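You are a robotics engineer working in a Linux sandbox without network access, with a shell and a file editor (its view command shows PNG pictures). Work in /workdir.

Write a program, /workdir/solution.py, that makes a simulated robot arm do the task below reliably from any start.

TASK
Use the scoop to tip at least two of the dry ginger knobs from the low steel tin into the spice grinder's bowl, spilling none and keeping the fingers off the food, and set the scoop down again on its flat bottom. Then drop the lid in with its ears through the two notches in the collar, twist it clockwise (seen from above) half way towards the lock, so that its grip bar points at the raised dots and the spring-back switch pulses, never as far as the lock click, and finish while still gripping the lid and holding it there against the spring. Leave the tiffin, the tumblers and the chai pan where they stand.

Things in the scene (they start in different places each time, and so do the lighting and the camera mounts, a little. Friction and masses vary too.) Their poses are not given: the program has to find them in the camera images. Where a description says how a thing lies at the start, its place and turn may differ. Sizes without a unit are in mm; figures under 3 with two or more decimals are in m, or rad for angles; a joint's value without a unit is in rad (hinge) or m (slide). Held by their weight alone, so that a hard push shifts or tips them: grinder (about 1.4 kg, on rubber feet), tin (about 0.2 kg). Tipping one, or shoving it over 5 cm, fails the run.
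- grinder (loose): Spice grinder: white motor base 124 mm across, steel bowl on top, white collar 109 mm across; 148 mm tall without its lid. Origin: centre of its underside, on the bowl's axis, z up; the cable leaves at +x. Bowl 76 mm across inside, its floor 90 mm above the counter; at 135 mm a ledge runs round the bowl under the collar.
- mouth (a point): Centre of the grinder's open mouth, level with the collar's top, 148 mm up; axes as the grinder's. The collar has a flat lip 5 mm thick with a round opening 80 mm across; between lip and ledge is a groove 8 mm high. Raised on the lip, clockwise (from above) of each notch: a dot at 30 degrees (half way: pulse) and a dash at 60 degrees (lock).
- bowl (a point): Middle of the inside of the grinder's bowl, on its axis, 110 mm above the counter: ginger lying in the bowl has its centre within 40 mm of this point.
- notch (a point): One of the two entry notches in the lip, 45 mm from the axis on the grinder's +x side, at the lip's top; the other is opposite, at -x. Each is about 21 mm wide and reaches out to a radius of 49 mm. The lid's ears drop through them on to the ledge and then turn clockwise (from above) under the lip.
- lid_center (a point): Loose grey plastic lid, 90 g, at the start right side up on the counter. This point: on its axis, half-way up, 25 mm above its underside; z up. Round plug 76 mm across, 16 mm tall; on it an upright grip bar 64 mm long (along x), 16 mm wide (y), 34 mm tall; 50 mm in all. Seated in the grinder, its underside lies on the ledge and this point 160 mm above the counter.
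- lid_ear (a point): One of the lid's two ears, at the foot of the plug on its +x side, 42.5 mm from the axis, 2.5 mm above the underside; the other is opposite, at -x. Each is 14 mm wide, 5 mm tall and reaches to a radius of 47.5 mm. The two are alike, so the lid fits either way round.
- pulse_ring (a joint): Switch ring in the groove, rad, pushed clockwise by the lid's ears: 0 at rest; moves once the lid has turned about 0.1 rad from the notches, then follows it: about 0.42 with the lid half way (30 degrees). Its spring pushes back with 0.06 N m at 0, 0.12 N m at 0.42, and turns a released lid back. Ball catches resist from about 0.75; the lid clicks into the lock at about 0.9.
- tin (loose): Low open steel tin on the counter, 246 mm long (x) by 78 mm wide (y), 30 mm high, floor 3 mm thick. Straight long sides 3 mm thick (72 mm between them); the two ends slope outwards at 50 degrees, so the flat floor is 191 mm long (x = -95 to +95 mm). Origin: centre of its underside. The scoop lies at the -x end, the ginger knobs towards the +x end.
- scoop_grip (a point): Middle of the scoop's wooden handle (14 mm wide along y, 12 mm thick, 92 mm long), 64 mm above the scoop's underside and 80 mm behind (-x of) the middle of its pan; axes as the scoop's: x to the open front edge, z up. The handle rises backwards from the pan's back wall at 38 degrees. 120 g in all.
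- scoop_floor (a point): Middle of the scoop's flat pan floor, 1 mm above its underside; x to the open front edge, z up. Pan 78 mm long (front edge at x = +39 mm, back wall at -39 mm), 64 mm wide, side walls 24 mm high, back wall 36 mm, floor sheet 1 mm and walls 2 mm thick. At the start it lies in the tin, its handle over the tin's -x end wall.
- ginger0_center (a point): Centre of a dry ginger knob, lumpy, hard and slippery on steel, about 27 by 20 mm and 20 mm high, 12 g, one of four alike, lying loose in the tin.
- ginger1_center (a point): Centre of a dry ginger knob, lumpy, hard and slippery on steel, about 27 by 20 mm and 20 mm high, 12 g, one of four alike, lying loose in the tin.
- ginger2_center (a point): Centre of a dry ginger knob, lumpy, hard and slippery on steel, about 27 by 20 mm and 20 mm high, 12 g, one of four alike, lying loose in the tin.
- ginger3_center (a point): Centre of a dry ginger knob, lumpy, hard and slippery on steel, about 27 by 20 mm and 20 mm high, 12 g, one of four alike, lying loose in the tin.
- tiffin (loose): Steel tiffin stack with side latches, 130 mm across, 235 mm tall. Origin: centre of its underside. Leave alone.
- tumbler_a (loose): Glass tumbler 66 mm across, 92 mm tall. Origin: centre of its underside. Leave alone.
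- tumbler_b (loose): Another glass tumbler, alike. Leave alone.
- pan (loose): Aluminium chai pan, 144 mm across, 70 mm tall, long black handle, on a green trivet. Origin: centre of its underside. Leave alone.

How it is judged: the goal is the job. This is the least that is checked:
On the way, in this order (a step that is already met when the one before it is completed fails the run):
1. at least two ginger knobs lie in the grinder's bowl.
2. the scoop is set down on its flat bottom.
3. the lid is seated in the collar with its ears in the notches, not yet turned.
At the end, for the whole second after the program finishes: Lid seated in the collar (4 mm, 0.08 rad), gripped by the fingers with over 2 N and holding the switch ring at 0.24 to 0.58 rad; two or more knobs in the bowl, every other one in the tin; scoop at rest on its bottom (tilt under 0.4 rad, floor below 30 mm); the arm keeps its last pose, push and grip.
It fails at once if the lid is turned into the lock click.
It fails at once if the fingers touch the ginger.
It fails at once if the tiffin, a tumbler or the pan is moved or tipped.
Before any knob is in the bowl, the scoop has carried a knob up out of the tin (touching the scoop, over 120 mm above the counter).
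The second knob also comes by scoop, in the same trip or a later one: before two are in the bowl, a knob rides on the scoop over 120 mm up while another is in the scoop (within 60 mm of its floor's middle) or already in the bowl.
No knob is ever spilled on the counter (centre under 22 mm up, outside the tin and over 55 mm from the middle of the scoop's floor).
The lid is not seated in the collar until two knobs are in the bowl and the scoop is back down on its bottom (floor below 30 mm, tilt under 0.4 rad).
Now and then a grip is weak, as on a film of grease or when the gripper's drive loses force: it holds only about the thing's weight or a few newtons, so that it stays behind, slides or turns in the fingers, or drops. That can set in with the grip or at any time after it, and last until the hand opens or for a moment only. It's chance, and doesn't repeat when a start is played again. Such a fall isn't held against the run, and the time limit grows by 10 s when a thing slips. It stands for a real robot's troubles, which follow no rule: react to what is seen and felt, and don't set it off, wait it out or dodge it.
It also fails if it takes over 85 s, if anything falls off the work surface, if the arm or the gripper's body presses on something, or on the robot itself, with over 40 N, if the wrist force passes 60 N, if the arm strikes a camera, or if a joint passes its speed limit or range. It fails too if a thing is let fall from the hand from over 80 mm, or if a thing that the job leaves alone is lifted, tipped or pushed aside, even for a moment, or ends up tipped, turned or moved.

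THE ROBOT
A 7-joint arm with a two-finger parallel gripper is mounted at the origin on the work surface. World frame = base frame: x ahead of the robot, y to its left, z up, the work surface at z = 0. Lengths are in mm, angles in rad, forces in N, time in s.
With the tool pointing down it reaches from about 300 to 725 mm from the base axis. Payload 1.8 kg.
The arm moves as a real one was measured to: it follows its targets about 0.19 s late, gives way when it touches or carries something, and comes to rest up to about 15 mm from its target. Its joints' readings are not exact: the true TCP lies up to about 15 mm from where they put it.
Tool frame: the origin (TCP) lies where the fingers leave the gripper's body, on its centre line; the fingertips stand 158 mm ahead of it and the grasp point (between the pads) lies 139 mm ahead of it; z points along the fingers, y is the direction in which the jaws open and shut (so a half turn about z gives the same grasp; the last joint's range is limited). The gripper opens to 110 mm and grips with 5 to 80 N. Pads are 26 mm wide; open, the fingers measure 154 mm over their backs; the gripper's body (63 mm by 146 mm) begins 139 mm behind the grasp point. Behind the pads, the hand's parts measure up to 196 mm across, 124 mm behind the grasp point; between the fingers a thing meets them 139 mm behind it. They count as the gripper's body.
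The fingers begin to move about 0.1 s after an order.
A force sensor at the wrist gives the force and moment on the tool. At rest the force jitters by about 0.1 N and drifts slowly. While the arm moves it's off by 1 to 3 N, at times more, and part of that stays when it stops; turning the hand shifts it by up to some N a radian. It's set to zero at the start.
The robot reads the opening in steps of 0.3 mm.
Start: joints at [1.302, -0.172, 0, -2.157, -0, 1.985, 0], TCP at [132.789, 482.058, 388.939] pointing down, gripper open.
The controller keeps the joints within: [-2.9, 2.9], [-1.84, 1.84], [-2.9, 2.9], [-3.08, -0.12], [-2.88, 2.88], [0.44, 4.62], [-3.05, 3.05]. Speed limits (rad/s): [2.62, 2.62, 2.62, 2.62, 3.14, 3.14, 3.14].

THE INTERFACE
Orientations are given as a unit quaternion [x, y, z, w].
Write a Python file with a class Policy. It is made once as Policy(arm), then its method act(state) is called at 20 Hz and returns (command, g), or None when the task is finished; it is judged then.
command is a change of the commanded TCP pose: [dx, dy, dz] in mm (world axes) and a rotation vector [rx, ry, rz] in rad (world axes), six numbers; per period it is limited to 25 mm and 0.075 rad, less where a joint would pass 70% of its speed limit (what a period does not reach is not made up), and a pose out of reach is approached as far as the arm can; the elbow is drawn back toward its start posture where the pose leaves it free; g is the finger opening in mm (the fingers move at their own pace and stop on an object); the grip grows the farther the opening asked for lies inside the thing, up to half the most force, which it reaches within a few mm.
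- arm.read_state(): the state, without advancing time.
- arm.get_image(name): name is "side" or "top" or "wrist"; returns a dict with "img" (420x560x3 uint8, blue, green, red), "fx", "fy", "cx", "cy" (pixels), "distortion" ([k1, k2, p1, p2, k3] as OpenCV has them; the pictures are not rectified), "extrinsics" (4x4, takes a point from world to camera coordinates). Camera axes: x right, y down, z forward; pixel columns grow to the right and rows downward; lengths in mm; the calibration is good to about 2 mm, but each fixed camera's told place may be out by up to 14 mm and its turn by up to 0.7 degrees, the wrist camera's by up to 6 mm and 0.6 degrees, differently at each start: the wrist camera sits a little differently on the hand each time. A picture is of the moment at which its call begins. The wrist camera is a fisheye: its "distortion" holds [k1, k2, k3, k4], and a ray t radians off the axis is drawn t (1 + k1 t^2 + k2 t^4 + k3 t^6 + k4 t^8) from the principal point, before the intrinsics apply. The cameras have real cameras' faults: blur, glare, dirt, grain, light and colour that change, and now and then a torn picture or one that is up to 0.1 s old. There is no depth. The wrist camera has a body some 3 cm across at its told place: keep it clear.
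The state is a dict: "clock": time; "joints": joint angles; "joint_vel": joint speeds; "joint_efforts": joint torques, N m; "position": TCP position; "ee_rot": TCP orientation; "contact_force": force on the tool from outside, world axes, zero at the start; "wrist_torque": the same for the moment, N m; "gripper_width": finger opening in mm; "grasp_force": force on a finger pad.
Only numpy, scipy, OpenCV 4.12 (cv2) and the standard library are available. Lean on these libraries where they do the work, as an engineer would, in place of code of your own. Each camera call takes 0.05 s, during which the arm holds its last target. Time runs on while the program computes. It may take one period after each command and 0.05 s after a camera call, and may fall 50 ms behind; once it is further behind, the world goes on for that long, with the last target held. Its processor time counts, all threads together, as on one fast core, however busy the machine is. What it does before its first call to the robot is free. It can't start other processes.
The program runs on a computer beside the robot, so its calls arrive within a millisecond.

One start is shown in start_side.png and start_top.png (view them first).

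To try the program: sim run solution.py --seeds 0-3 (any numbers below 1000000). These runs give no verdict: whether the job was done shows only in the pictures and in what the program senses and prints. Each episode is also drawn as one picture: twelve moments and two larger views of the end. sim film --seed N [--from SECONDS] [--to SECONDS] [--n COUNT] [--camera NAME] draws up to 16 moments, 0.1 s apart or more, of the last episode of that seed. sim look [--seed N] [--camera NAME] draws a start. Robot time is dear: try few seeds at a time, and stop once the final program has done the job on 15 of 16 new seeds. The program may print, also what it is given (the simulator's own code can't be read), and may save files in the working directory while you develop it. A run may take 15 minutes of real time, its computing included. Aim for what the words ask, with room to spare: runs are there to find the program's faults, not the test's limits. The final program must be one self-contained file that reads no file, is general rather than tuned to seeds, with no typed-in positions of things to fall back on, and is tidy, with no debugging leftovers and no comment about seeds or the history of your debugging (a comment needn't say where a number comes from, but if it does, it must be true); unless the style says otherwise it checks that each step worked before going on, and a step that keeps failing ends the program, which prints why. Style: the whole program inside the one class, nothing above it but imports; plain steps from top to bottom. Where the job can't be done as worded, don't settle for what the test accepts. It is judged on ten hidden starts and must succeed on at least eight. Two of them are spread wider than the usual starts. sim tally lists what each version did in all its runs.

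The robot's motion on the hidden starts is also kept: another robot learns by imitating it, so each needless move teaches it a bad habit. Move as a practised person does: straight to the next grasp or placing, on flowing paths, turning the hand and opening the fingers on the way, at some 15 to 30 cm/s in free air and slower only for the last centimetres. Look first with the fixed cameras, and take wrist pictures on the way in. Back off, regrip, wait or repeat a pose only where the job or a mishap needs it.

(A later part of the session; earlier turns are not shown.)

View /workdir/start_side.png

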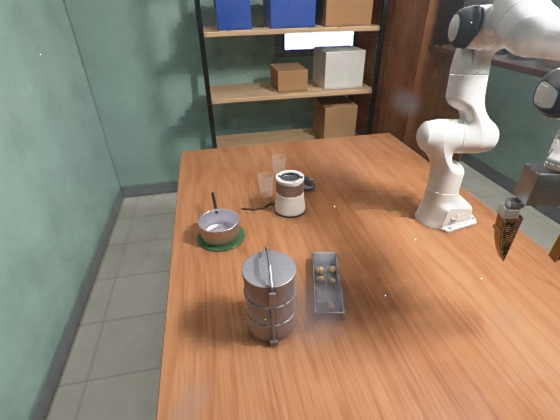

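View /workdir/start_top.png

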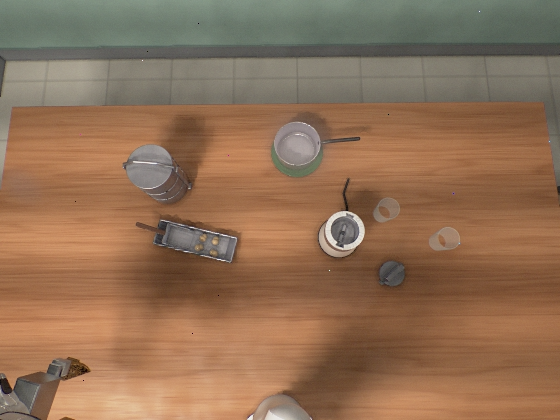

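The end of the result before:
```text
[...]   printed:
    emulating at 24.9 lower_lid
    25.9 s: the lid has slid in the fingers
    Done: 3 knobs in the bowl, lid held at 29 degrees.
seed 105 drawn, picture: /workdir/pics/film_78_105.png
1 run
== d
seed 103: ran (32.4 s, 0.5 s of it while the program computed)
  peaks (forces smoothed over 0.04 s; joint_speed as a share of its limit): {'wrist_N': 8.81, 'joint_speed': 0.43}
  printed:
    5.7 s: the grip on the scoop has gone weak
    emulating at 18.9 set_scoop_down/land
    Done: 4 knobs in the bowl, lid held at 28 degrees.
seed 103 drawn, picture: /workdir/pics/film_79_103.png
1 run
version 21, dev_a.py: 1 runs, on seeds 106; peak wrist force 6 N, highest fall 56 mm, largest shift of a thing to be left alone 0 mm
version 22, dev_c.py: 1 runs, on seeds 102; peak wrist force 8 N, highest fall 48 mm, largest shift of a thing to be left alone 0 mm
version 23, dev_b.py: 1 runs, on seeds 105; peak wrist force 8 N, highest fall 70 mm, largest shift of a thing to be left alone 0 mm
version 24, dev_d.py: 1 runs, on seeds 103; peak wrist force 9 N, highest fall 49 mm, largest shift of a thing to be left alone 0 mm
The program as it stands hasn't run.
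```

```bash
cd /workdir; grep -in "dbg\|seed\|debug" solution.py; awk 'length>120' solution.py | wc -l; wc -l solution.py; for f in $(grep -oP "def \K\w+" solution.py); do c=$(grep -c "\b$f\b" solution.py); [ $c -lt 2 ] && echo unused $f; done; cat solution.py | head -480
```

```bash
cd /workdir; sed -n 481,1000p solution.py
```

```text
1
1114 solution.py
unused __init__
import itertools

import cv2
import numpy as np
from scipy import ndimage
from scipy.spatial.transform import Rotation


class Policy:
    """Scoop ginger into the spice grinder, fit its lid and hold it at the pulse position.

    The job is a generator of arm orders; act() hands out one per period.
    Lengths are in mm. A pose is [x, y, z, yaw, pitch, roll], and positive pitch dips the +x end.
    The hand's frame lies at the grasp point, with x towards the wrist camera and z up the fingers.
    The scoop's frame lies in the middle of its handle; the other things' frames under their centres.
    Things are found roughly with the fixed cameras. The wrist camera then measures the thing in
    the hand and its destination together, so that the errors of arm and camera mount cancel.
    """

    LIP, LEDGE = 148.0, 135.0                   # heights in the grinder's collar
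    NOSE = np.array([119.0, 0.0, -64.0])        # the scoop's front edge, in the scoop's frame
    PULSE = np.radians(30)                      # from the notches to the dots
    FINGER = 139.0                              # from the grasp point back to the TCP
    OPEN, SHUT = 40.0, 0.0
    FIRM = 20.0                                 # a sound grip presses harder than this, N
    TRIES = 4

    class Failed(Exception):
        """The job can't go on."""

    class Slipped(Exception):
        """The thing in the hand has to be gripped anew."""

    def __init__(self, arm):
        cv2.setNumThreads(1)
        self.arm = arm
        self.shapes = self.make_shapes()
        self.steps = self.job()

    def act(self, state):
        self.state = state
        try:
            return next(self.steps, None)
        except self.Failed as reason:
            print("Stopped:", reason)
            return None

    # ------------------------------------------------------------------- the job

    def job(self):
        self.begin()
        self.survey()
        yield from self.with_regrips(self.fill_grinder, self.recover_scoop)
        yield from self.with_regrips(self.pulse_grinder, self.recover_lid)
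        print(f"Done: {self.in_bowl} knobs in the bowl, lid held at {np.degrees(self.turned()):.0f} degrees.")

    def with_regrips(self, work, recover):
        for tries_left in reversed(range(self.TRIES + 1)):
            try:
                yield from work()
                return
            except self.Slipped as reason:
                if not tries_left:
                    raise self.Failed(f"{reason}, after {self.TRIES} regrips")
                print(f"{self.state['clock']:.1f} s: {reason}")
                self.guarded = self.wary = False
                self.halt()
                yield from recover()

    def fill_grinder(self):
        if self.in_bowl >= 2 and self.scoop_lies_flat():
            return
        yield from self.grip_scoop()
        strokes = 0
        while self.in_bowl < 2:
            strokes += 1
            if strokes > self.TRIES:
                raise self.Failed("can't get two knobs into the bowl")
            if strokes > 1 or not self.in_tin(self.held_pose()):
                yield from self.enter_tin()
            load = yield from self.scoop_up()
            if load:
                yield from self.pour(load)
        yield from self.set_scoop_down()

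    def pulse_grinder(self):
        yield from self.grip_lid()
        if self.lid_on_grinder() and not self.seated:
            yield from self.put_lid_back()
            yield from self.grip_lid()
        for shift in ((0, 0), (0, 0), (1.5, 0), (-1.5, 0)):
            if not self.seated:
                yield from self.lift_lid()
                yield from self.lower_lid(shift)
                self.seated = self.lid_height() < self.LEDGE + 6
            if self.seated:
                if (yield from self.twist_lid()):
                    return
                yield from self.turn_lid(0.0)
                self.seated, self.notch_votes = False, 0 * self.notch_votes
            print(f"{self.state['clock']:.1f} s: the lid has caught on the lip")
        yield from self.put_lid_back()
        raise self.Slipped("the lid won't go through the notches")

    def begin(self):
        self.target = self.hand()
        self.goal = self.pose_of(self.target)
        self.moves, self.time, self.arrival = [], 0.0, 0.0
        self.history = [(self.state["clock"], self.goal)]
        self.error, self.trim, self.trimming, self.drag = np.zeros(6), np.zeros(6), np.ones(6), np.zeros(7)
        self.opening = self.state["gripper_width"]
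        self.held, self.off_centre = None, 0.0
        self.guarded = False    # watch for the thing leaving the fingers
        self.wary = False       # regrip even for a weak grip, as the thing is still close to its rest
        self.poses, self.seen, self.in_bowl, self.seated = {}, set(), 0, False
        self.notch_votes, self.lid_rest = np.zeros(90), None
        self.mount = np.array(self.arm.get_image("wrist")["extrinsics"]) @ self.hand()

    def survey(self):
        """Find the things from above, or from the side where glare hides them."""
        top, side = (self.prepare(self.arm.get_image(name)) for name in ("top", "side"))
        for name, sure, least in (("tin", 0.65, 0.55), ("grinder", 0.55, 0.45), ("lid", 0.75, 0), ("tiffin", 0.5, 0)):
            score, pose = self.scan(top, name)
            pic = top
            if score < sure:
                other = self.scan(side, name)
                if other[0] > score:
                    (score, pose), pic = other, side
            if score < least:
                raise self.Failed(f"can't find the {name}")
            if name == "tin":
                tin = self.fit(pic, name, pose, (5, 5, 0, 0.05, 0, 0))[0]
                ends = [tin + (0, 0, 0, turn, 0, 0) for turn in (0, np.pi)]
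                scoops = [self.search(pic, "handle", self.within(end, (-131, 0, 67)), 10) for end in ends]
                k = int(scoops[1][0] > scoops[0][0])
                self.poses["tin"], self.poses["scoop"] = ends[k], scoops[k][1]
            elif name == "grinder":
                self.poses[name] = self.fit(pic, name, self.search(pic, name, pose, 6)[1], (3, 3, 0, 0, 0, 0))[0]
                self.find_notches(pic)
            elif name == "tiffin":
                self.poses[name] = self.search(pic, name, pose, 30)[1]
            else:
                self.poses[name] = self.search(pic, name, pose, 4, np.radians(np.arange(-90, 90, 10)))[1]

    # ----------------------------------------------------------------- the scoop

    def grip_scoop(self):
        def grasp(above):
            return self.within(self.poses["scoop"], grip[:3] + (0, -self.off_centre, above), grip[4])

        grip = self.choose_grip()
        yield from self.reach("scoop", grasp, 85, self.see_scoop)
        yield from self.close_on("scoop", self.see_scoop)
        self.off_centre = self.grip[1, 3]

    def choose_grip(self):
        """The hand's pose on the handle. The wrist camera sees best past the pan with the hand leaning
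        back; it leans forward, or grips higher or lower, as far as the tiffin and the arm's reach demand."""
        def cost(grip):
            hands = [start @ self.frame(grip) for start in stroke]
            gap = min(self.tiffin_gap(hand, 14 if k else self.OPEN) for k, hand in enumerate(hands))
            overreach = max(self.stretch(self.place(hands[0], (0, 0, 330)) + (0, 0, 85)) - 675, 0)
            return overreach - min(gap, 25) + 8 * grip[4] + 0.2 * abs(grip[0])

        steps = ((20, 2, 0), (60, 2, 0), (96, 2, 0), (76, 29, -16), (74, 44, -24), (80, 110, -22))
        stroke = [self.frame(self.poses["scoop"])]
        stroke += [self.frame(self.nose_at(self.poses["tin"], (x, 0, z), tilt)) for x, z, tilt in steps]
        return min((np.array([-0.79 * up, 0, 0.62 * up, 0, lean, 0])
                    for up in (-10, 0, 20) for lean in np.radians(np.arange(-15, 31, 5))), key=cost)

    def tiffin_gap(self, hand, width):
        """Room between the hand's outline and the tiffin, with its straps and peaked carrying handle."""
        outline = ((13, width / 2 + 10, -19), (14, width / 2 + 28, 25), (16, width / 2 + 45, 66),
                   (20, width / 2 + 45, 124), (32, 73, 139), (32, 73, 170), (32, 73, 205))
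        sides = np.array([(i, j, 1) for i in (-1, 0, 1) for j in (-1, 1)])
        x, y, z = (self.place(hand, sides[:, None] * outline) - self.poses["tiffin"][:3]).T
        r = np.hypot(x, y)
        return np.maximum(r - 74, z - np.interp(r, (0, 74), (235, 203))).min()

    def see_scoop(self, pic):
        """In the tin, steel against steel misleads: there only the handle is measured, and the walls do the rest."""
        before, first = self.poses["tin"], "tin" not in self.seen
        if not first and not self.in_tin(self.poses["scoop"]):
            return self.track(pic, "scoop", (5, 5, 2, 0.05, 0.03, 0.01))
        if not self.track(pic, "tin"):
            return False
        tin, gripped = self.poses["tin"], self.opening == self.SHUT
        if first:
            for name in ("scoop", "grinder", "lid", "tiffin"):
                self.poses[name] = self.poses[name] + np.r_[(tin - before)[:3], 0, 0, 0]
        x, _, _, yaw, _, _ = self.relative(tin, self.poses["scoop"])
        resting = self.frame(tin) @ self.frame([-131 if first else x, 0, 67, yaw if gripped else 0, 0, 0])
        start = self.search(pic, "handle", self.pose_of(resting), (12 if first else 6, 4))[1]
        pose, share = self.fit(pic, "handle", start, (5, 3, 0, 0 if gripped else 0.01, 0, 0))
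        astray = self.relative(tin, self.within(pose, (80, 0, 0)))[1]
        self.poses["scoop"] = self.within(pose, (0, np.clip(astray, -4, 4) - astray, 0))
        self.seen.add("scoop")
        return share >= 0.3

    def enter_tin(self):
        """Come in nose first at the near end, so that every knob lies ahead of the pan."""
        def at(x, z, tilt):
            return lambda: self.nose_at(self.poses["tin"], (x, 0, z), tilt)

        scoop = self.held_pose()
        clear = self.poses["tin"][2] + 64 + 60
        if scoop[2] < clear:
            yield from self.carry(lambda: np.r_[scoop[:2], clear, scoop[3:]], 0.8, 0.3)
        yield from self.carry(at(-60, 70, 20), None, 0.3)
        yield from self.carry(at(-68, 40, 33), 0.8, 0.0, "tin")
        yield from self.carry(at(-68, 4, 33), 0.8, 0.1, "tin")
        yield from self.carry(at(-6, 3, 1.5), 1.2, 0.2, "tin")

    def scoop_up(self):
        """Sweep the knobs against the far slope and tilt them back into the pan. Returns their number.

        The edge backs off the slope while still low: a knob that isn't safely on the pan then
        drops back into the tin, instead of riding up over the rim.
        """
        def nose(x, z, tilt):
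            # A tin that keeps drifting sideways is being pushed by the scoop, and isn't chased.
            drift = self.relative(self.poses["tin"], start)[1]
            return self.nose_at(self.poses["tin"], (x, drift - np.clip(drift, -4, 4), z), tilt)

        def at(*where):
            return lambda: nose(*where)

        start, self.wary = self.poses["tin"], True
        for _ in range(3):
            x = self.relative(self.poses["tin"], self.held_pose())[0] + self.NOSE[0]
            self.trimming[[2, 4]] = 0
            if x < 40:
                yield from self.carry(at(x + 25, 2, 1.5), 0.7, 0.5, "tin")
                yield from self.carry(at(96, 2, 1.5), 1.4, 0.0, "tin")
            else:
                yield from self.carry(at(x - 5, 2, 1.5), 0.6, 0.1, "tin")
                yield from self.carry(at(96, 2, 1.5), 0.7, 0.0, "tin")
            self.trimming[:] = 1
            yield from self.carry(at(104, 12, -6.5), 0.6, 0.0, "tin")
            yield from self.carry(at(74, 14, -8), 0.7, -0.15, "tin")
            load = self.count_in_pan(self.look())
            if load + self.in_bowl >= 2:
                break
        yield from self.carry(at(74, 44, -24), 0.8, 0.15, "tin")
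        return load

    def pour(self, load):
        """Carry the scoop nose-up to the mouth, tip it about its front edge and count what is in the bowl.

        The edge comes right down to the lip before it tips, so that no knob has far to fall, and
        keeps to one side if a knob is perched on the other side's wall.
        """
        def at(x, above, tilt):
            return lambda: self.nose_at(np.r_[self.poses["grinder"][:3], heading, 0, 0], (x, y, self.LIP + above), tilt)

        heading, y = self.poses["tin"][3], 0.0
        lifted = self.nose_at(self.poses["tin"], (85, 0, self.LIP + 36), -20)
        yield from self.carry(lambda: lifted, 1.1, 0.5)
        self.wary = False
        yield from self.carry(at(-15, 29, -18), None, 0.7)
        yield from self.carry(None, None, 0.0, "grinder")
        yield from self.make_sure("grinder", lambda pic: self.track(pic, "grinder"))
        pic = self.look()
        counts, y = [load, self.count_in_pan(pic)], np.clip(-3 * self.overhang(pic), -7, 7)
        yield from self.carry(at(-9, 15, -13), 0.6, 0.15, "grinder")
        load = int(np.median(counts + [self.count_in_pan(self.look())]))
        yield from self.carry(at(-4, 4, 3), 0.8, 0.25, "grinder")
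        self.in_bowl += load
        for tilt, duration in ((42, 1.5), (52, 0.6)):
            yield from self.carry(at(-8, 3, tilt), duration, -0.15, "grinder")
            left = self.count_in_pan(self.look())
            if not left:
                break
        yield from self.carry(at(-45, 30, 15), 0.8, 0.4)
        pic = self.look()
        if left and self.count_in_pan(pic) >= max(load, 2):
            raise self.Failed("the knobs stick in the scoop")
        self.in_bowl = max(self.in_bowl, self.count_in_bowl(pic))

    def set_scoop_down(self):
        """Lay the scoop on the counter alongside the tin, on the robot's side and clear of the grinder."""
        spot = self.parking_spot()
        above = np.r_[spot[:2], max(self.held_pose()[2] - 50, spot[2] + 60), spot[3:]]
        yield from self.carry(lambda: above, None, 0.7)
        yield from self.carry(lambda: spot + (0, 0, 14, 0, 0, 0), 1.1, 0.3)
        self.aim(self.hand_for(spot - (0, 0, 22, 0, 0, 0)), 1.3)
        if not (yield from self.land(lambda: 2.5)):
            raise self.Slipped("the scoop hasn't met the counter")
        yield from self.release()
        if not (self.track(self.look(), "scoop", (3, 3, 2, 0.03, 0.05, 0.03)) and self.scoop_lies_flat()):
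            raise self.Slipped("the scoop doesn't lie flat")

    def parking_spot(self):
        tin = self.poses["tin"] * (1, 1, 1, 1, 0, 0)
        side = np.sign(self.relative(tin, np.zeros(6))[1])
        for x in range(50, -130, -20):
            pan = self.within(tin, (x, 115 * side, 0))
            if all(np.linalg.norm((pan - self.poses[name])[:2]) > 165 for name in ("grinder", "lid")):
                break
        return self.within(pan, (-80, 0, 64))

    def in_tin(self, scoop):
        x, y, z, yaw, pitch, _ = self.relative(self.poses["tin"], scoop)
        return -150 < x < 0 and abs(y) < 20 and z < 80 and abs(yaw) < 0.2 and abs(pitch) < 0.2

    def scoop_lies_flat(self):
        scoop = self.poses["scoop"]
        return self.within(scoop, (80, 0, -64))[2] - self.poses["tin"][2] < 15 and np.hypot(*scoop[4:]) < 0.2

    def recover_scoop(self):
        """Lay down a scoop that is still between the fingers, let go, and see where it lies."""
        def gripped():
            return self.held and self.state["gripper_width"] > 6

        tin = self.poses["tin"]
        if gripped() and self.in_tin(self.held_pose()):
            x = self.relative(tin, self.held_pose())[0] + self.NOSE[0]
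            self.aim(self.hand_for(self.nose_at(tin, (min(x, 88), 0, 3), 0)))
            yield from self.glide(-0.1)
        elif gripped():
            self.see_held(self.look())
            x, y = self.relative(tin, self.within(self.held_pose(), self.NOSE))[:2]
            if -20 < x < 125 and abs(y) < 20:
                flat = self.nose_at(tin, (min(x, 88), 0, 3), 0)
            else:
                flat = self.parking_spot()
                self.aim(self.goal + (0, 0, 30, 0, 0, 0), 0.5)
                yield from self.glide(0.1)
                if gripped():
                    self.aim(np.r_[flat[:2], self.goal[2], flat[3], self.goal[4:]])
                    yield from self.glide(0.2)
                    self.see_held(self.look())
            if gripped():
                yield from self.lay_flat(flat)
        yield from self.release()
        yield from self.find_again("scoop", self.spot_scoop)

    def spot_scoop(self, pic, from_above):
        """Where the scoop may lie, likeliest first: as it was left, along the tin, or anywhere near."""
        last, spread = self.poses["scoop"], (8, 8, 3, 0.1, 0.03, 0.03)
        self.track(pic, "tin")
        tin = self.poses["tin"]
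        around = np.r_[last[:2], tin[2] + 64, last[3], 0, 0]
        if abs(self.relative(tin, last)[1]) > 60:
            yield self.fit(pic, "scoop", self.search(pic, "scoop", around, 14)[1], spread)
        x = np.clip(self.relative(tin, last)[0], -136, -24)
        (near, there), (best, along) = (self.search(pic, "scoop", self.within(tin, (middle, 0, 67)), (reach, 4))
                                        for middle, reach in ((x, 8), (-80, 64)))
        yield self.fit(pic, "scoop", there if near > 0.95 * best else along, (3, 2, 0, 0.01, 0, 0))
        reach, turns = (150, np.arange(-180, 180, 6)) if from_above else (60, np.arange(-30, 31, 5))
        yield self.fit(pic, "scoop", self.search(pic, "scoop", around, reach, np.radians(turns), 3)[1], spread)

    def lay_flat(self, flat):
        """Put the nose down first, then swing the handle down about it, as a loose grip allows."""
        nose = self.within(flat, self.NOSE)
        droop = np.degrees(self.relative(flat, self.held_pose())[4])
        if droop > 8:
            lean = self.goal[4]
            for tilt in np.linspace(droop, 0, 4):
                self.aim(np.r_[self.nose_at(nose, (0, 0, -1), tilt)[:3], flat[3], lean, 0], None)
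                yield from self.glide(0.0 if tilt in (droop, 0) else 0.25)
            self.grip = np.linalg.inv(self.frame(self.goal)) @ self.frame(flat)
        else:
            self.aim(self.hand_for(flat))
        yield from self.glide(-0.25)

    # ------------------------------------------------------------------- the lid

    def grip_lid(self):
        """Grip the bar, whichever way round needs least turning from here to the notches."""
        def grasp(above):
            lid = self.poses["lid"]
            level = np.r_[lid[:3], yaw + self.wrap(lid[3] - yaw, np.pi), 0, 0]
            return self.within(level, (0, -self.off_centre, 46 + above))

        def see(pic):
            return self.track(pic, "lid")

        middle = (self.goal[3] + self.notch_yaw()) / 2
        if np.linalg.norm((self.goal - self.poses["lid"])[:2]) < 60:
            middle = self.goal[3]
        yaw = middle + self.wrap(self.poses["lid"][3] - middle, np.pi)
        above = max(self.poses["grinder"][2] + self.LIP + 5 - self.poses["lid"][2], 60)
        try:
            yield from self.reach("lid", grasp, above, see)
        except self.Failed:
            yield from self.find_again("lid", self.spot_lid)
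            yield from self.reach("lid", grasp, above, see)
        yield from self.close_on("lid", see)
        if not self.lid_on_grinder():
            self.lid_rest = self.poses["lid"]

    def lid_on_grinder(self):
        return self.poses["lid"][2] > self.poses["grinder"][2] + 60

    def notch_yaw(self):
        """Of the two ways the lid fits, the one that keeps the last joint mid-range."""
        x, y, _, yaw, _, _ = self.poses["grinder"]
        bearing = np.arctan2(y, x)
        return bearing + self.wrap(yaw - bearing, np.pi)

    def over_mouth(self, height, turn=0.0, shift=(0, 0)):
        grinder = self.poses["grinder"]
        return np.r_[grinder[:2] + shift, grinder[2] + height, self.notch_yaw() - turn, 0, 0]

    def lid_height(self):
        """Measured from where the lid was picked up, which is more exact than by sight."""
        return self.held_pose()[2] - self.lid_rest[2]

    def turned(self):
        return self.wrap(self.notch_yaw() - self.held_pose()[3], np.pi)

    def lift_lid(self):
        lid = self.held_pose()
        lifted = np.r_[lid[:2], self.poses["grinder"][2] + self.LIP + 26, lid[3], 0, 0]
        self.trimming[:], self.wary = 1, True
        yield from self.carry(lambda: lifted, None, 0.5)
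        self.wary = False

    def put_lid_back(self):
        """On the collar it can't be seen just how the lid sits in the fingers; on the counter it can."""
        yield from self.lift_lid()
        yaw = self.goal[3] + self.wrap(self.lid_rest[3] - self.goal[3], np.pi)
        rest = np.r_[self.lid_rest[:3], yaw, 0, 0]
        yield from self.carry(lambda: rest + (0, 0, self.LIP + 26, 0, 0, 0), None, 0.3)
        yield from self.carry(lambda: rest + (0, 0, 24, 0, 0, 0), None, 0.3)
        self.aim(self.hand_for(rest - (0, 0, 16, 0, 0, 0)), 1.3)
        yield from self.land(lambda: 3.0)
        yield from self.release()
        self.poses["lid"] = rest

    def lower_lid(self, shift):
        """Line the ears up with the notches by sight, and lower the lid until it is felt to land.

        A lid that only grazes the lip slides in under a somewhat firmer push.
        """
        yield from self.carry(lambda: self.over_mouth(self.LIP + 26, 0, shift), None, 0.7)
        yield from self.carry(None, None, 0.25, "grinder")
        yield from self.carry(lambda: self.over_mouth(self.LEDGE - 12, 0, shift), 2.3, 1.35, "grinder")
        landed = yield from self.land(lambda: 3.5 if self.lid_height() < self.LEDGE + 6 else 7)
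        if not landed or self.state["grasp_force"] < self.FIRM:
            raise self.Slipped("the lid has slid in the fingers")
        self.see_lid_on_grinder()

    def twist_lid(self):
        """Turn the lid to the dots and check by sight that it is there. Returns whether its ear is under the lip."""
        for _ in range(self.TRIES):
            yield from self.turn_lid(self.PULSE)
            pic = self.see_lid_on_grinder()
            if self.state["grasp_force"] < self.FIRM:
                raise self.Slipped("the grip on the lid is weak")
            if abs(self.turned() - self.PULSE) < np.radians(4):
                return self.ear_hidden(pic)
        raise self.Failed("the lid won't turn to the dots")

    def turn_lid(self, angle):
        """Turn the lid about its own axis, keeping the push that it landed with."""
        self.trimming[:], self.wary = (0, 0, 0, 1, 0, 0), self.guarded
        lid, rest = self.pose_of(self.frame(self.goal) @ self.grip), angle - self.turned()
        self.aim(self.hand_for(lid - (0, 0, 0, rest, 0, 0)), 0.4 + abs(rest), self.grip[:3, 3])
        yield from self.glide(-0.4)

    def see_lid_on_grinder(self):
        pic = self.look()
        self.see_held(pic)
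        self.track(pic, "grinder")
        return pic

    def ear_hidden(self, pic):
        """Whether the lip is white where the ear would lie on it, with the dark notch left behind."""
        lip = self.frame(np.r_[self.over_mouth(self.LIP)[:3], self.pose_of(pic["hand"] @ self.grip)[3], 0, 0])
        light = self.along_lip(pic, lip, np.arange(-18, 40, 2))
        ear, notch = np.median(light[7:12]), np.median(light[22:])
        return ear > max(min(light[:4].max(), light[15:18].max()) - 0.18, notch + 0.1)

    def recover_lid(self):
        """Put a lid that is still between the fingers back down, let go, and see where it lies."""
        if self.held and self.state["gripper_width"] > 6:
            if self.seated:
                yield from self.turn_lid(0.1)
```

```text
            elif np.linalg.norm((self.held_pose() - self.poses["grinder"])[:2]) < 60:
                self.aim(self.hand_for(self.over_mouth(np.clip(self.lid_height(), self.LEDGE, self.LIP))))
                yield from self.glide(-0.25)
            else:
                self.see_held(self.look())
                self.aim(self.hand_for(self.poses["lid"]))
                yield from self.glide(-0.25)
        yield from self.release()
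        yield from self.find_again("lid", self.spot_lid)
        self.seated = self.seated and self.lid_on_grinder()

    def spot_lid(self, pic, from_above):
        """Where the lid may lie, likeliest first: in or on the mouth if it was there, or on the counter."""
        last, grinder = self.poses["lid"], self.poses["grinder"]
        turns = np.radians(np.arange(-90, 90, 10))
        if np.linalg.norm((last - grinder)[:2]) < 60:
            z = last[2] if self.seated else grinder[2] + (self.LEDGE + self.LIP) / 2
            start = self.search(pic, "lid", np.r_[grinder[:2], z, last[3], 0, 0], 0 if self.seated else 6, turns)[1]
            pose, share = self.fit(pic, "lid", start, (3, 3, 0, 0.1, 0, 0))
            yield pose, share + 0.1
        around = np.r_[last[:2], grinder[2], last[3], 0, 0]
        around = self.scan(pic, "lid", grinder[2])[1] if from_above else self.search(pic, "lid", around, 40)[1]
        yield self.fit(pic, "lid", self.search(pic, "lid", around, 6, turns)[1], (8, 8, 6, 0.1, 0, 0))

    # ------------------------------------------------------------------ handling

    def reach(self, name, grasp, above, see):
        """Open the fingers and bring them round a thing, steering by wrist pictures on the way in."""
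        def watch(height):
            if see(self.look()):
                self.steer(grasp(height))

        self.opening = self.OPEN
        off = self.goal - grasp(0)
        off_line = np.linalg.norm(off[:2]) + 40 * abs(self.wrap(off[3]))
        if name not in self.seen or off_line > (50 if off[2] > 60 else 14):
            hover = grasp(above)
            if self.goal[2] < hover[2] - 40:
                self.aim(np.r_[self.goal[:2], hover[2], self.goal[3:]], 0.9)
                yield from self.glide(0.5)
            self.aim(hover)
            yield from self.glide(0.9)
            yield from self.glide(0.35, lambda: watch(above))
            yield from self.make_sure(name, see)
        self.aim(grasp(0), 0.6 + np.linalg.norm((self.goal - grasp(0))[:3]) / 160)
        for order in itertools.chain(self.glide(0.3, lambda: watch(0)), self.settle(2.5)):
            yield order
            if np.linalg.norm(self.state["contact_force"]) > 12:
                self.halt()
                self.aim(grasp(above), 0.7)
                yield from self.glide(0.0)
                raise self.Slipped(f"the hand has met something on its way to the {name}")

    def make_sure(self, name, see):
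        for _ in range(8):
            if name in self.seen:
                return
            yield from self.pause(0.1)
            see(self.look())
        raise self.Failed(f"the wrist camera can't see the {name}")

    def close_on(self, name, see):
        self.opening = self.SHUT
        for _ in range(16):
            yield from self.tick()
            if self.state["grasp_force"] > 1.5 * self.FIRM:
                break
        pic = self.look()
        self.poses[name][3] = self.pose_of(pic["hand"])[3]
        see(pic)
        self.held, self.weak_for = name, 0.0
        self.first_grip = self.grip = np.linalg.inv(pic["hand"]) @ self.frame(self.poses[name])
        self.gripped_pitch = self.pose_of(self.grip)[4]
        if not 7 < self.state["gripper_width"] < 22:
            raise self.Slipped(f"the fingers have missed the {name}")
        if self.state["grasp_force"] < self.FIRM:
            raise self.Slipped(f"the grip on the {name} is weak")
        self.guarded = True

    def release(self):
        if self.held:
            self.poses[self.held] = self.held_pose()
        self.held, self.guarded, self.wary, self.opening = None, False, False, self.OPEN
        yield from self.pause(0.3)
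        self.trimming[:] = 1

    def carry(self, where, duration, left, target=None):
        """Move the held thing to where() until `left` seconds before it arrives (None: as before).

        On the way, wrist pictures follow how it sits in the hand and where the target thing is.
        """
        def watch():
            pic = self.look()
            self.see_held(pic)
            if target:
                self.track(pic, target)
            self.steer(self.hand_for(self.where()))

        if where:
            self.where = where
            pivot = self.place(self.grip, self.NOSE if self.held == "scoop" else np.zeros(3))
            self.aim(self.hand_for(where()), duration, pivot)
        yield from self.glide(left, watch, 3 if target else 6)

    def land(self, force):
        """Go on with the move under way until the held thing meets force() newtons. Returns whether it did."""
        self.trimming[2] = 0
        felt = []
        while self.time < self.arrival + 0.4:
            felt.append(self.state["contact_force"][2])
            if len(felt) > 4 and min(felt[-2:]) > np.median(felt[:-2]) + force():
                self.halt()
                return True
            yield from self.tick()
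        return False

    def find_again(self, name, spot):
        """Look for a thing that isn't where it was thought to be: from here, then from higher up."""
        for from_above, least in ((False, 0.52), (True, 0.42)):
            if from_above:
                above = np.r_[self.goal[:2], self.poses["tin"][2] + 290, self.goal[3], -0.15, 0]
                self.aim(above)
                yield from self.glide(-0.2)
            for pose, share in spot(self.look(), from_above):
                if share > least:
                    self.poses[name] = pose
                    self.seen.add(name)
                    return
        raise self.Failed(f"can't find the {name} lying upright")

    def held_pose(self):
        return self.pose_of(self.hand() @ self.grip)

    def hand_for(self, pose):
        return self.pose_of(self.frame(pose) @ np.linalg.inv(self.grip))

    def nose_at(self, base, point, tilt):
        """The scoop's pose with its front edge at a point in a frame, tilted nose-down by degrees."""
        return self.within(self.within(base, point, np.radians(tilt)), -self.NOSE)

    # -------------------------------------------------------------------- motion

    def hand(self):
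        T = np.eye(4)
        T[:3, :3] = Rotation.from_quat(self.state["ee_rot"]).as_matrix() * (1, -1, -1)
        T[:3, 3] = self.state["position"] - self.FINGER * T[:3, 2]
        return T

    @staticmethod
    def stretch(wrist):
        """How far a place of the wrist is from the shoulder; the arm is straight at 719."""
        return np.hypot(np.hypot(*wrist[:2]) - 88, wrist[2] - 333)

    def aim(self, goal, duration=None, pivot=(0, 0, 0)):
        """Start a smooth move of the hand to a new goal. It adds to moves under way, so paths flow."""
        goal = np.array(goal, float)
        bearing = np.arctan2(goal[1], goal[0])
        goal[3] = bearing + self.wrap(goal[3] - bearing)
        change = goal - self.goal
        if duration is None:
            duration = 0.45 + max(np.linalg.norm(change[:3]) / 230, np.linalg.norm(change[3:]) / 1.0)
        self.moves = [move for move in self.moves if move[0] + move[1] > self.time]
        self.moves.append((self.time, duration, self.goal, goal, np.array(pivot, float)))
        self.goal, self.arrival = goal, self.time + duration

    def steer(self, goal):
        """Correct the goal of the move under way."""
        arrival = self.arrival
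        self.aim(goal, np.clip(arrival - self.time, 0.4, 0.7))
        self.arrival = arrival

    def halt(self):
        """Give up the moves under way, and stay where the plan is now."""
        self.goal, self.moves, self.arrival = self.planned(), [], self.time

    def planned(self):
        pose = self.goal.copy()
        for start, duration, a, b, pivot in self.moves:
            s = 0.5 - 0.5 * np.cos(np.pi * min((self.time - start) / duration, 1))
            pose -= (1 - s) * (b - a)
            if pivot.any():
                arms = Rotation.from_euler("ZYX", [a[3:], b[3:], (a + s * (b - a))[3:]]).apply(pivot)
                pose[:3] += (1 - s) * arms[0] + s * arms[1] - arms[2]
        return pose

    def glide(self, left, watch=None, every=3):
        """Go on until `left` seconds before the latest move ends, calling watch() now and then."""
        ticks = 0
        while self.time < self.arrival - left:
            if watch and ticks % every == 1:
                watch()
            ticks += 1
            yield from self.tick()

    def pause(self, duration):
        for _ in range(round(duration * 20)):
            yield from self.tick()

    def settle(self, tolerance):
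        yield from self.glide(-0.15)
        for _ in range(14):
            if np.linalg.norm(self.error[:2]) < tolerance and abs(self.error[2]) < 3:
                break
            yield from self.tick()

    def tick(self):
        """One period: send the order, then feel whether the grip still holds."""
        yield self.command(), self.opening
        if self.guarded:
            self.weak_for = self.weak_for + 0.05 if self.state["grasp_force"] < self.FIRM else 0.0
            if self.state["gripper_width"] < 6:
                raise self.Slipped(f"the {self.held} has left the fingers")
            if self.wary and self.weak_for > 0.27:
                raise self.Slipped(f"the grip on the {self.held} has gone weak")

    def command(self):
        """The step to the planned pose, with an allowance for friction and feedback on what is left."""
        clock = self.state["clock"]
        period = np.clip(clock - self.history[-1][0], 0.05, 0.1)
        self.time += period
        plan = self.planned()
        allowance = self.friction(self.tcp_step(self.frame(self.history[-1][1]), self.frame(plan)), period)
        self.history = self.history[-12:] + [(clock, plan)]

        # The arm runs late, so it is compared with the plans of the last third of a second.
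        times, plans = zip(*self.history)
        sent = (np.searchsorted(times, clock - np.arange(0.075, 0.35, 0.05)) - 1).clip(0)
        due = np.array(plans)[sent].mean(0)
        before, self.error = self.error, due - self.pose_of(self.hand())
        self.error[3] = self.wrap(self.error[3])
        unit = np.array([1, 1, 1, 0.004, 0.004, 0.004])
        error = self.error.clip(-6 * unit, 6 * unit)

        # The trim learns little during fast moves, or from an error that is dying away by itself.
        gain = 2.5 / (1 + (np.linalg.norm((plan - plans[-9:][0]) / unit) / 45) ** 2)
        gain *= np.where(abs(self.error) < (1 - 0.8 * period) * abs(before), 0.2, 1) * self.trimming
        self.trim = (self.trim + gain * period * error).clip(-30 * unit, 30 * unit)

        step = self.tcp_step(self.target, self.frame(plan + self.trim + 0.3 * error)) + allowance
        step /= max(1, np.linalg.norm(step[:3]) / 24, np.linalg.norm(step[3:]) / 0.074)
        tcp = self.place(self.target, (0, 0, self.FINGER)) + step[:3]
        self.target[:3, :3] = Rotation.from_rotvec(step[3:]).as_matrix() @ self.target[:3, :3]
        self.target[:3, 3] = tcp - self.FINGER * self.target[:3, 2]
        return step

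    def tcp_step(self, before, after):
        """The TCP's shift and rotation vector between two frames of the hand."""
        return np.r_[self.place(after, (0, 0, self.FINGER)) - self.place(before, (0, 0, self.FINGER)),
                     Rotation.from_matrix(after[:3, :3] @ before[:3, :3].T).as_rotvec()]

    def friction(self, step, period):
        """How far friction in the joints will hold the soft arm back, by a model fitted to its recorded motion."""
        links = zip((0, 0, 0, 82.5, -82.5, 0, 88), (333, 0, 316, 0, 384, 0, 0), (0, -1, 1, 1, -1, 1, 1))
        T, columns = np.eye(4), []
        for (a, d, twist), angle in zip(links, self.state["joints"]):
            T = T @ self.frame([a, 0, 0, 0, 0, twist * np.pi / 2]) @ self.frame([0, 0, d, angle, 0, 0])
            columns.append(np.r_[np.cross(T[:3, 2], self.state["position"] - T[:3, 3]), T[:3, 2]])
        jacobian = np.array(columns).T
        turns = np.linalg.pinv(jacobian) @ step
        self.drag = (self.drag + turns / 0.005).clip(-1, 1)
        torque = (self.drag * (0.2, 0.5, 0.35, 0.5, 0.65, 0.5, 0.3)
                  + turns / period * (0, 4.3, 0.8, 3.9, 1, 0.4, 0.45))
        stiffness = np.diag([40, 30, 50, 25, 35, 25, 10]) + jacobian.T * np.repeat((3e-4, 10), 3) @ jacobian
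        return jacobian @ np.linalg.solve(stiffness, torque)

    # -------------------------------------------------------------------- seeing

    def look(self):
        return self.prepare(self.arm.get_image("wrist"), self.state["gripper_width"])

    def prepare(self, pic, width=None):
        """Add redness and brightness maps to a picture, and mask the hand in a wrist picture."""
        blue, green, red = cv2.split(cv2.GaussianBlur(pic["img"].astype(np.float32), (5, 5), 0.8))
        pic["maps"] = cv2.merge([(red - blue) / (red + blue + 20), 0.5 * cv2.log(red + green + blue + 30)])
        pic["extrinsics"] = np.array(pic["extrinsics"], float)
        pic["hidden"] = np.pad(np.zeros(np.subtract(red.shape, 6), np.uint8), 3, constant_values=1)
        if width is not None:
            pic["hand"] = np.linalg.inv(pic["extrinsics"]) @ self.mount
            for side in (-1, 1):
                finger = [(x, side * (width / 2 + y), z) for x in (-16, 14)
                          for y, z in ((-4, -21), (6, -21), (28, 25), (45, 80), (-4, 80))]
                self.cover(pic, pic["hidden"], self.place(pic["hand"], finger))
            pic["hidden"][320:] = 1
        return pic

    def behind_held(self, pic):
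        """The picture with the held thing masked too."""
        pic = dict(pic, hidden=pic["hidden"].copy())
        parts = [part["edges"][:, 0] for part in self.shapes[self.held]]
        for points in parts if self.held == "lid" else [np.vstack(parts)]:
            self.cover(pic, pic["hidden"], self.place(pic["hand"] @ self.grip, points), 3)
        return pic

    def track(self, pic, name, spread=None):
        """Update a thing's pose from a wrist picture. Returns whether it was seen."""
        usual, least, turns = {"tin": ((6, 6, 3, 0.04, 0.005, 0.003), 0.6, (-4, 0, 4)),
                               "scoop": (None, 0.3, (0,)),
                               "grinder": ((5, 5, 2, 0.05, 0, 0), 0.4, (0,)),
                               "lid": ((6, 6, 0 if self.lid_on_grinder() else 3, 0.05, 0, 0), 0.4, range(-90, 90, 10))}[name]
        if self.held:
            pic = self.behind_held(pic)
        pose, share = self.poses[name], 0.0
        if name in self.seen:
            pose, share = self.fit(pic, name, pose, spread or usual)
        if share < least:
            start = self.search(pic, name, self.poses[name], 12 if name in self.seen else 40)[1]
            if name not in self.seen:
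                start = self.search(pic, name, start, 4, np.radians(turns))[1]
            pose, share = self.fit(pic, name, start, spread or usual)
        if share >= least:
            self.poses[name] = pose
            self.seen.add(name)
            if name == "grinder":
                self.find_notches(pic)
        return share >= least

    def find_notches(self, pic):
        """Pool what all pictures show of two dark gaps in the white lip, and turn the grinder's pose to them."""
        grinder, degrees = self.poses["grinder"], np.arange(0, 360, 2)
        light = self.along_lip(pic, self.frame(np.r_[self.over_mouth(self.LIP)[:3], 0, 0, 0]), degrees)
        gap, left, right = (np.mean([np.roll(light, k) for k in ks], 0)
                            for ks in (range(-6, 7), (8, 9, 10), (-8, -9, -10)))
        self.notch_votes += (np.nan_to_num(np.minimum(left, right) - gap).clip(0) ** 2).reshape(2, -1).sum(0)
        off = self.wrap(np.radians(degrees[self.notch_votes.argmax()]) - grinder[3], np.pi)
        if abs(off) > 0.08 and self.notch_votes.max() > 0.01:
            self.poses["grinder"] = grinder + (0, 0, 0, off, 0, 0)

    def along_lip(self, pic, mouth, degrees):
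        """The lip's brightness at angles round the mouth's frame; NaN where it is hidden."""
        radius, angle = np.meshgrid((43, 45, 47), np.radians(degrees), indexing="ij")
        ring = np.dstack([radius * np.cos(angle), radius * np.sin(angle), 0 * angle])
        uv = self.project(pic, self.place(mouth, ring))
        return np.where(self.sample(pic["hidden"], uv), np.nan, self.sample(pic["maps"], uv)[..., 1]).mean(0)

    def see_held(self, pic):
        """Measure how the held thing sits in the hand, as far as the background allows."""
        prior, pose = (self.pose_of(pic["hand"] @ grip) for grip in (self.first_grip, self.grip))
        x, y, z = self.relative(self.poses["tin"], self.within(pose, self.NOSE))[:3]
        if self.held == "scoop" and self.guarded and abs(x) < 130 and abs(y) < 40 and z < 110:
            return
        on_collar = self.held == "lid" and np.linalg.norm((pose - self.poses["grinder"])[:2]) < 110
        slid = None if on_collar else self.search_slip(pic, pose)
        if slid is not None:
            prior = pose = slid
        spread = (1.5, 1.5, 1, 0.01, 0.03, 0.003) if self.held == "scoop" else (2, 2, 1.5, 0.01, 0.005, 0.003)
        pose, share = self.fit(pic, self.held, prior, spread, pose)
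        if share >= 0.4:
            self.first_grip, self.grip = (np.linalg.inv(pic["hand"]) @ self.frame(p) for p in (prior, pose))
        if self.guarded and self.pose_of(self.grip)[4] > self.gripped_pitch + 0.5:
            raise self.Slipped(f"the {self.held} has turned in the fingers")

    def search_slip(self, pic, pose):
        """The held thing's pose if it has clearly slid or turned between the pads, else None."""
        point, _, normal, look = self.visible_edges(pic, self.held, pose)
        if len(point) < 25:
            return None
        drops, pitches = ((0, -4), np.arange(-9, 66, 1.5)) if self.held == "scoop" else (range(0, -20, -4), (0,))
        x, z, pitch = (a.ravel() for a in np.meshgrid(range(-9, 10, 3), drops, np.radians(pitches)))
        px, py, pz = self.place(np.linalg.inv(pic["hand"]) @ self.frame(pose), point).T[..., None]
        cos, sin = np.cos(pitch), np.sin(pitch)
        moved = np.dstack([px * cos + pz * sin + x, py + 0 * x, pz * cos - px * sin + z])
        strength = self.edge_strength(pic, self.project(pic, self.place(pic["hand"], moved)), 1.5 * normal, look)
        score = (strength / (strength + 0.08)).mean(0) * (1 - 0.01 * abs(z))
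        k = score.argmax()
        if score[k] < 1.2 * score[(abs(x) < 1) & (abs(z) < 5) & (abs(pitch) < 0.04)].max():
            return None
        slip = self.frame([x[k], 0, z[k], 0, pitch[k], 0])
        return self.pose_of(pic["hand"] @ slip @ np.linalg.inv(pic["hand"]) @ self.frame(pose))

    def count_in_pan(self, pic):
        x, y = np.mgrid[44:116.0, -30:31]
        return self.count_knobs(pic, self.place(pic["hand"] @ self.grip, np.dstack([x, y, 0 * x - 54])), x > 0)

    def count_in_bowl(self, pic):
        """Knobs on that part of the bowl's floor which can be seen through the mouth."""
        self.track(pic, "grinder")
        x, y = np.mgrid[-38:39.0, -38:39]
        floor, T = np.dstack([x, y, 0 * x + 104]), self.frame(self.poses["grinder"])
        eye = np.linalg.inv(pic["extrinsics"] @ T)[:3, 3]
        mouth = floor + (eye - floor) * (self.LIP - 104) / (eye[2] - 104)
        in_view = (np.hypot(x, y) < 38) & (np.hypot(mouth[..., 0], mouth[..., 1]) < 38)
        in_view &= self.sample(pic["hidden"], self.project(pic, self.place(T, floor))) == 0
        return self.count_knobs(pic, self.place(T, floor), in_view) if in_view.mean() > 0.3 else 0

    def overhang(self, pic):
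        """How far a knob on the front edge sticks out to the pan's left (negative: right)."""
        x, y = np.mgrid[70:132.0, -42:43]
        points = self.place(pic["hand"] @ self.grip, np.dstack([x, y, 0 * x - 52]))
        on_edge = (self.ginger(pic, points, abs(y) < 28) > 0) & (x > 106) & (x < 117)
        if on_edge.sum() < 80:
            return 0
        redness = cv2.medianBlur(self.sample(pic["maps"], self.project(pic, points))[..., 0], 5)
        lobe = cv2.getStructuringElement(cv2.MORPH_ELLIPSE, (15, 15))
        alike = ndimage.binary_opening(redness > np.median(redness[on_edge]) - 0.13, lobe)
        knobs = ndimage.binary_propagation(on_edge, mask=alike)
        return y[knobs].max(initial=30) + y[knobs].min(initial=-30)

    def count_knobs(self, pic, points, in_view):
        """Cover the ginger with knob-sized discs; points is a 1 mm grid."""
        ginger = self.ginger(pic, points, in_view)
        disc = cv2.getStructuringElement(cv2.MORPH_ELLIPSE, (19, 19)).astype(np.float32)
        for count in range(4):
            _, share, _, at = cv2.minMaxLoc(cv2.filter2D(ginger, -1, disc / disc.sum(), borderType=cv2.BORDER_CONSTANT))
            if share < 0.62:
                return count
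            cv2.circle(ginger, at, 13, 0, -1)
        return 4

    def ginger(self, pic, points, in_view):
        """Which of the points look yellower than the steel; by less where glare washes the colour out."""
        blue, green, _ = cv2.split(cv2.medianBlur(self.sample(pic["img"], self.project(pic, points)), 5) * 1.0)
        yellow = (green - blue) / (green + blue + 20)
        steel, most = np.percentile(yellow[in_view], (15, 96)).clip(-0.02)
        usual = steel + max(0.45 * (most - steel), 0.062)
        glare = np.interp(green / pic["img"][..., 1].max(), (0.85, 0.97), (0, 1))
        return ((yellow > (1 - glare) * usual + glare * (max(steel, 0) + 0.02)) & in_view).astype(np.float32)

    def scan(self, pic, name, floor=0.0):
        """Match a thing's plan view, grey on wood, all over the counter. Returns a score and a pose."""
        x, y = np.meshgrid(np.arange(200, 860, 4.0), np.arange(-660, 660, 4.0), indexing="ij")
        size, height = {"tin": (140, 20), "grinder": (68, self.LIP), "lid": (60, 20), "tiffin": (84, 195)}[name]
        u, v = np.mgrid[-size:size + 1:4, -size:size + 1:4]
        r = np.hypot(u, v)
        uv = self.project(pic, np.dstack([x, y, 0 * x + floor + height]))
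        redness, light = cv2.split(self.sample(pic["maps"], uv))

        def match(image, pattern, window):
            window = (window / window.sum()).astype(np.float32)
            pattern = pattern - (pattern * window).sum()
            kernel = (pattern * window / np.sqrt((pattern ** 2 * window).sum())).astype(np.float32)
            variance = cv2.filter2D(image ** 2, -1, window) - cv2.filter2D(image, -1, window) ** 2
            return cv2.filter2D(image, -1, kernel) / np.sqrt(abs(variance) + 0.01 ** 2)

        yaws = np.radians(np.arange(0, 180, 10)) if name == "tin" else [0.0]
        if name == "tin":
            boxes = [(abs(u * np.cos(a) + v * np.sin(a)), abs(v * np.cos(a) - u * np.sin(a))) for a in yaws]
            scores = [match(-redness, (a < 123) & (b < 41), (a < 138) & (b < 58)) for a, b in boxes]
        elif name == "grinder":
            scores = [(match(light, (r > 40) & (r < 54), (r > 26) & (r < 64))
                       + match(-redness, r < 54, (r > 42) & (r < 68))) / 2]
        elif name == "tiffin":
            scoop = self.poses["scoop"]
            scores = [match(-redness, r < 65, r < 84) * (np.hypot(x - scoop[0], y - scoop[1]) < 300)]
        else:
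            tin = self.place(np.linalg.inv(self.frame(self.poses["tin"])), np.dstack([x, y, 0 * x]))
            scores = [match(-redness, r < 40, r < 58) * ((abs(tin[..., 0]) > 165) | (abs(tin[..., 1]) > 75))]
        scores = np.array(scores) * (self.sample(pic["hidden"], uv) == 0)
        k, i, j = np.unravel_index(scores.argmax(), scores.shape)
        return scores.max(), np.array([x[i, j], y[i, j], floor, yaws[k], 0, 0])

    def search(self, pic, name, pose, reach, turns=(0.0,), step=2):
        """The best of some level shifts and turns of a pose, by how its edges show. Returns score and pose.

        The reach is one distance, or two: along the thing and across it.
        """
        grids = (np.arange(-(r // step), r // step + 1) * step for r in np.broadcast_to(reach, 2))
        shifts = np.stack(np.meshgrid(*grids), -1).reshape(-1, 2) @ self.frame(pose)[:2, :2].T
        best = (0.0, pose)
        for turn in turns:
            trial = pose + (0, 0, 0, turn, 0, 0)
            point, uv, normal, look = self.visible_edges(pic, name, trial)
            if len(uv) < 25:
                continue
            world = self.place(self.frame(trial), point)
            per_mm = np.stack([self.project(pic, world + d) - uv for d in np.eye(3)[:2]], 1)
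            strength = self.edge_strength(pic, uv[:, None] + shifts @ per_mm, 1.5 * normal, look)
            score = (strength / (strength + 0.08)).mean(0)
            if score.max() > best[0]:
                best = (score.max(), trial + np.r_[shifts[score.argmax()], 0, 0, 0, 0])
        return best

    def fit(self, pic, name, prior, spread, start=None):
        """Pull a shape on to the picture's edges. Returns its pose and the share of its edges found."""
        pose = np.array(prior if start is None else start, float)
        prior = np.r_[prior[:3], pose[3] + self.wrap(prior[3] - pose[3]), prior[4:]]
        spread = np.array(spread, float) + 1e-6
        offsets = np.arange(-9, 9.1, 0.5)
        nudges = np.array([0.1, 0.1, 0.1, 0.001, 0.001, 0.001])
        for windows in ((5, 4, 3), (3, 2, 2), (1.5, 1.5, 1.5)):
            point, uv, normal, look = self.visible_edges(pic, name, pose)
            if len(uv) < 25:
                return pose, 0.0
            strength = self.edge_strength(pic, uv[:, None] + offsets[:, None] * normal[:, None], normal, look)
            peaks = strength * (strength >= ndimage.maximum_filter1d(strength, 3, axis=1))
            peaks[:, [0, -1]] = 0
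            J = np.stack([((self.project(pic, self.place(self.frame(pose + d), point)) - uv) * normal).sum(1)
                          for d in np.diag(nudges)], 1) / nudges * spread
            rows, change = np.arange(len(uv)), np.zeros(6)
            for window in windows:
                expected = J @ change
                k = (peaks * np.exp(-0.5 * ((offsets - expected[:, None]) / window) ** 2)).argmax(1)
                k = k.clip(1, len(offsets) - 2)
                before, top, after = (strength[rows, k + i] for i in (-1, 0, 1))
                found = offsets[k] + np.clip(0.25 * (after - before) / (2 * top - before - after + 1e-6), -0.5, 0.5)
                weight = top ** 2 / (top ** 2 + 0.04 ** 2) / (1 + (2 * (found - expected) / window) ** 2) ** 2
                change = np.linalg.solve(J.T * weight @ J + np.eye(6), J.T @ (weight * found) + (prior - pose) / spread)
            pose = pose + change * spread
        return pose, np.mean((abs(found - J @ change) < 1.2) & (top > 0.025))

    def visible_edges(self, pic, name, pose):
        """The edge samples in view: own-frame points, pixels, outward pixel normals and looks."""
        T = self.frame(pose)
        eye = np.linalg.inv(pic["extrinsics"] @ T)[:3, 3]
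        mask = pic["hidden"].copy()
        out = []
        for part in self.shapes[name]:
            point, tangent, cap, wall = part["edges"].transpose(1, 0, 2)
            cap_seen, wall_seen = (((eye - point) * n).sum(1) > 0 for n in (cap, wall))
            uv, along, outward = self.project(pic, self.place(T, [point, point + tangent, point + wall]))
            normal = (along - uv)[:, ::-1] * (1, -1)
            normal /= np.linalg.norm(normal, axis=1, keepdims=True) + 1e-9
            normal *= np.where(((outward - uv) * normal).sum(1) < 0, -1, 1)[:, None]
            look = np.tile(np.array(part["look"], float), (len(uv), 1))
            if part["solid"]:
                look[cap_seen & wall_seen] = (0, 0, 0.2, 0.8)
            seen = (cap_seen | wall_seen) & (self.sample(mask, uv[None])[0] == 0)
            out.append(np.c_[point, uv, normal, look][seen])
            if part["solid"]:
                self.cover(pic, mask, self.place(T, point), 1)
        return np.split(np.vstack(out), [3, 5, 7], axis=1)
```

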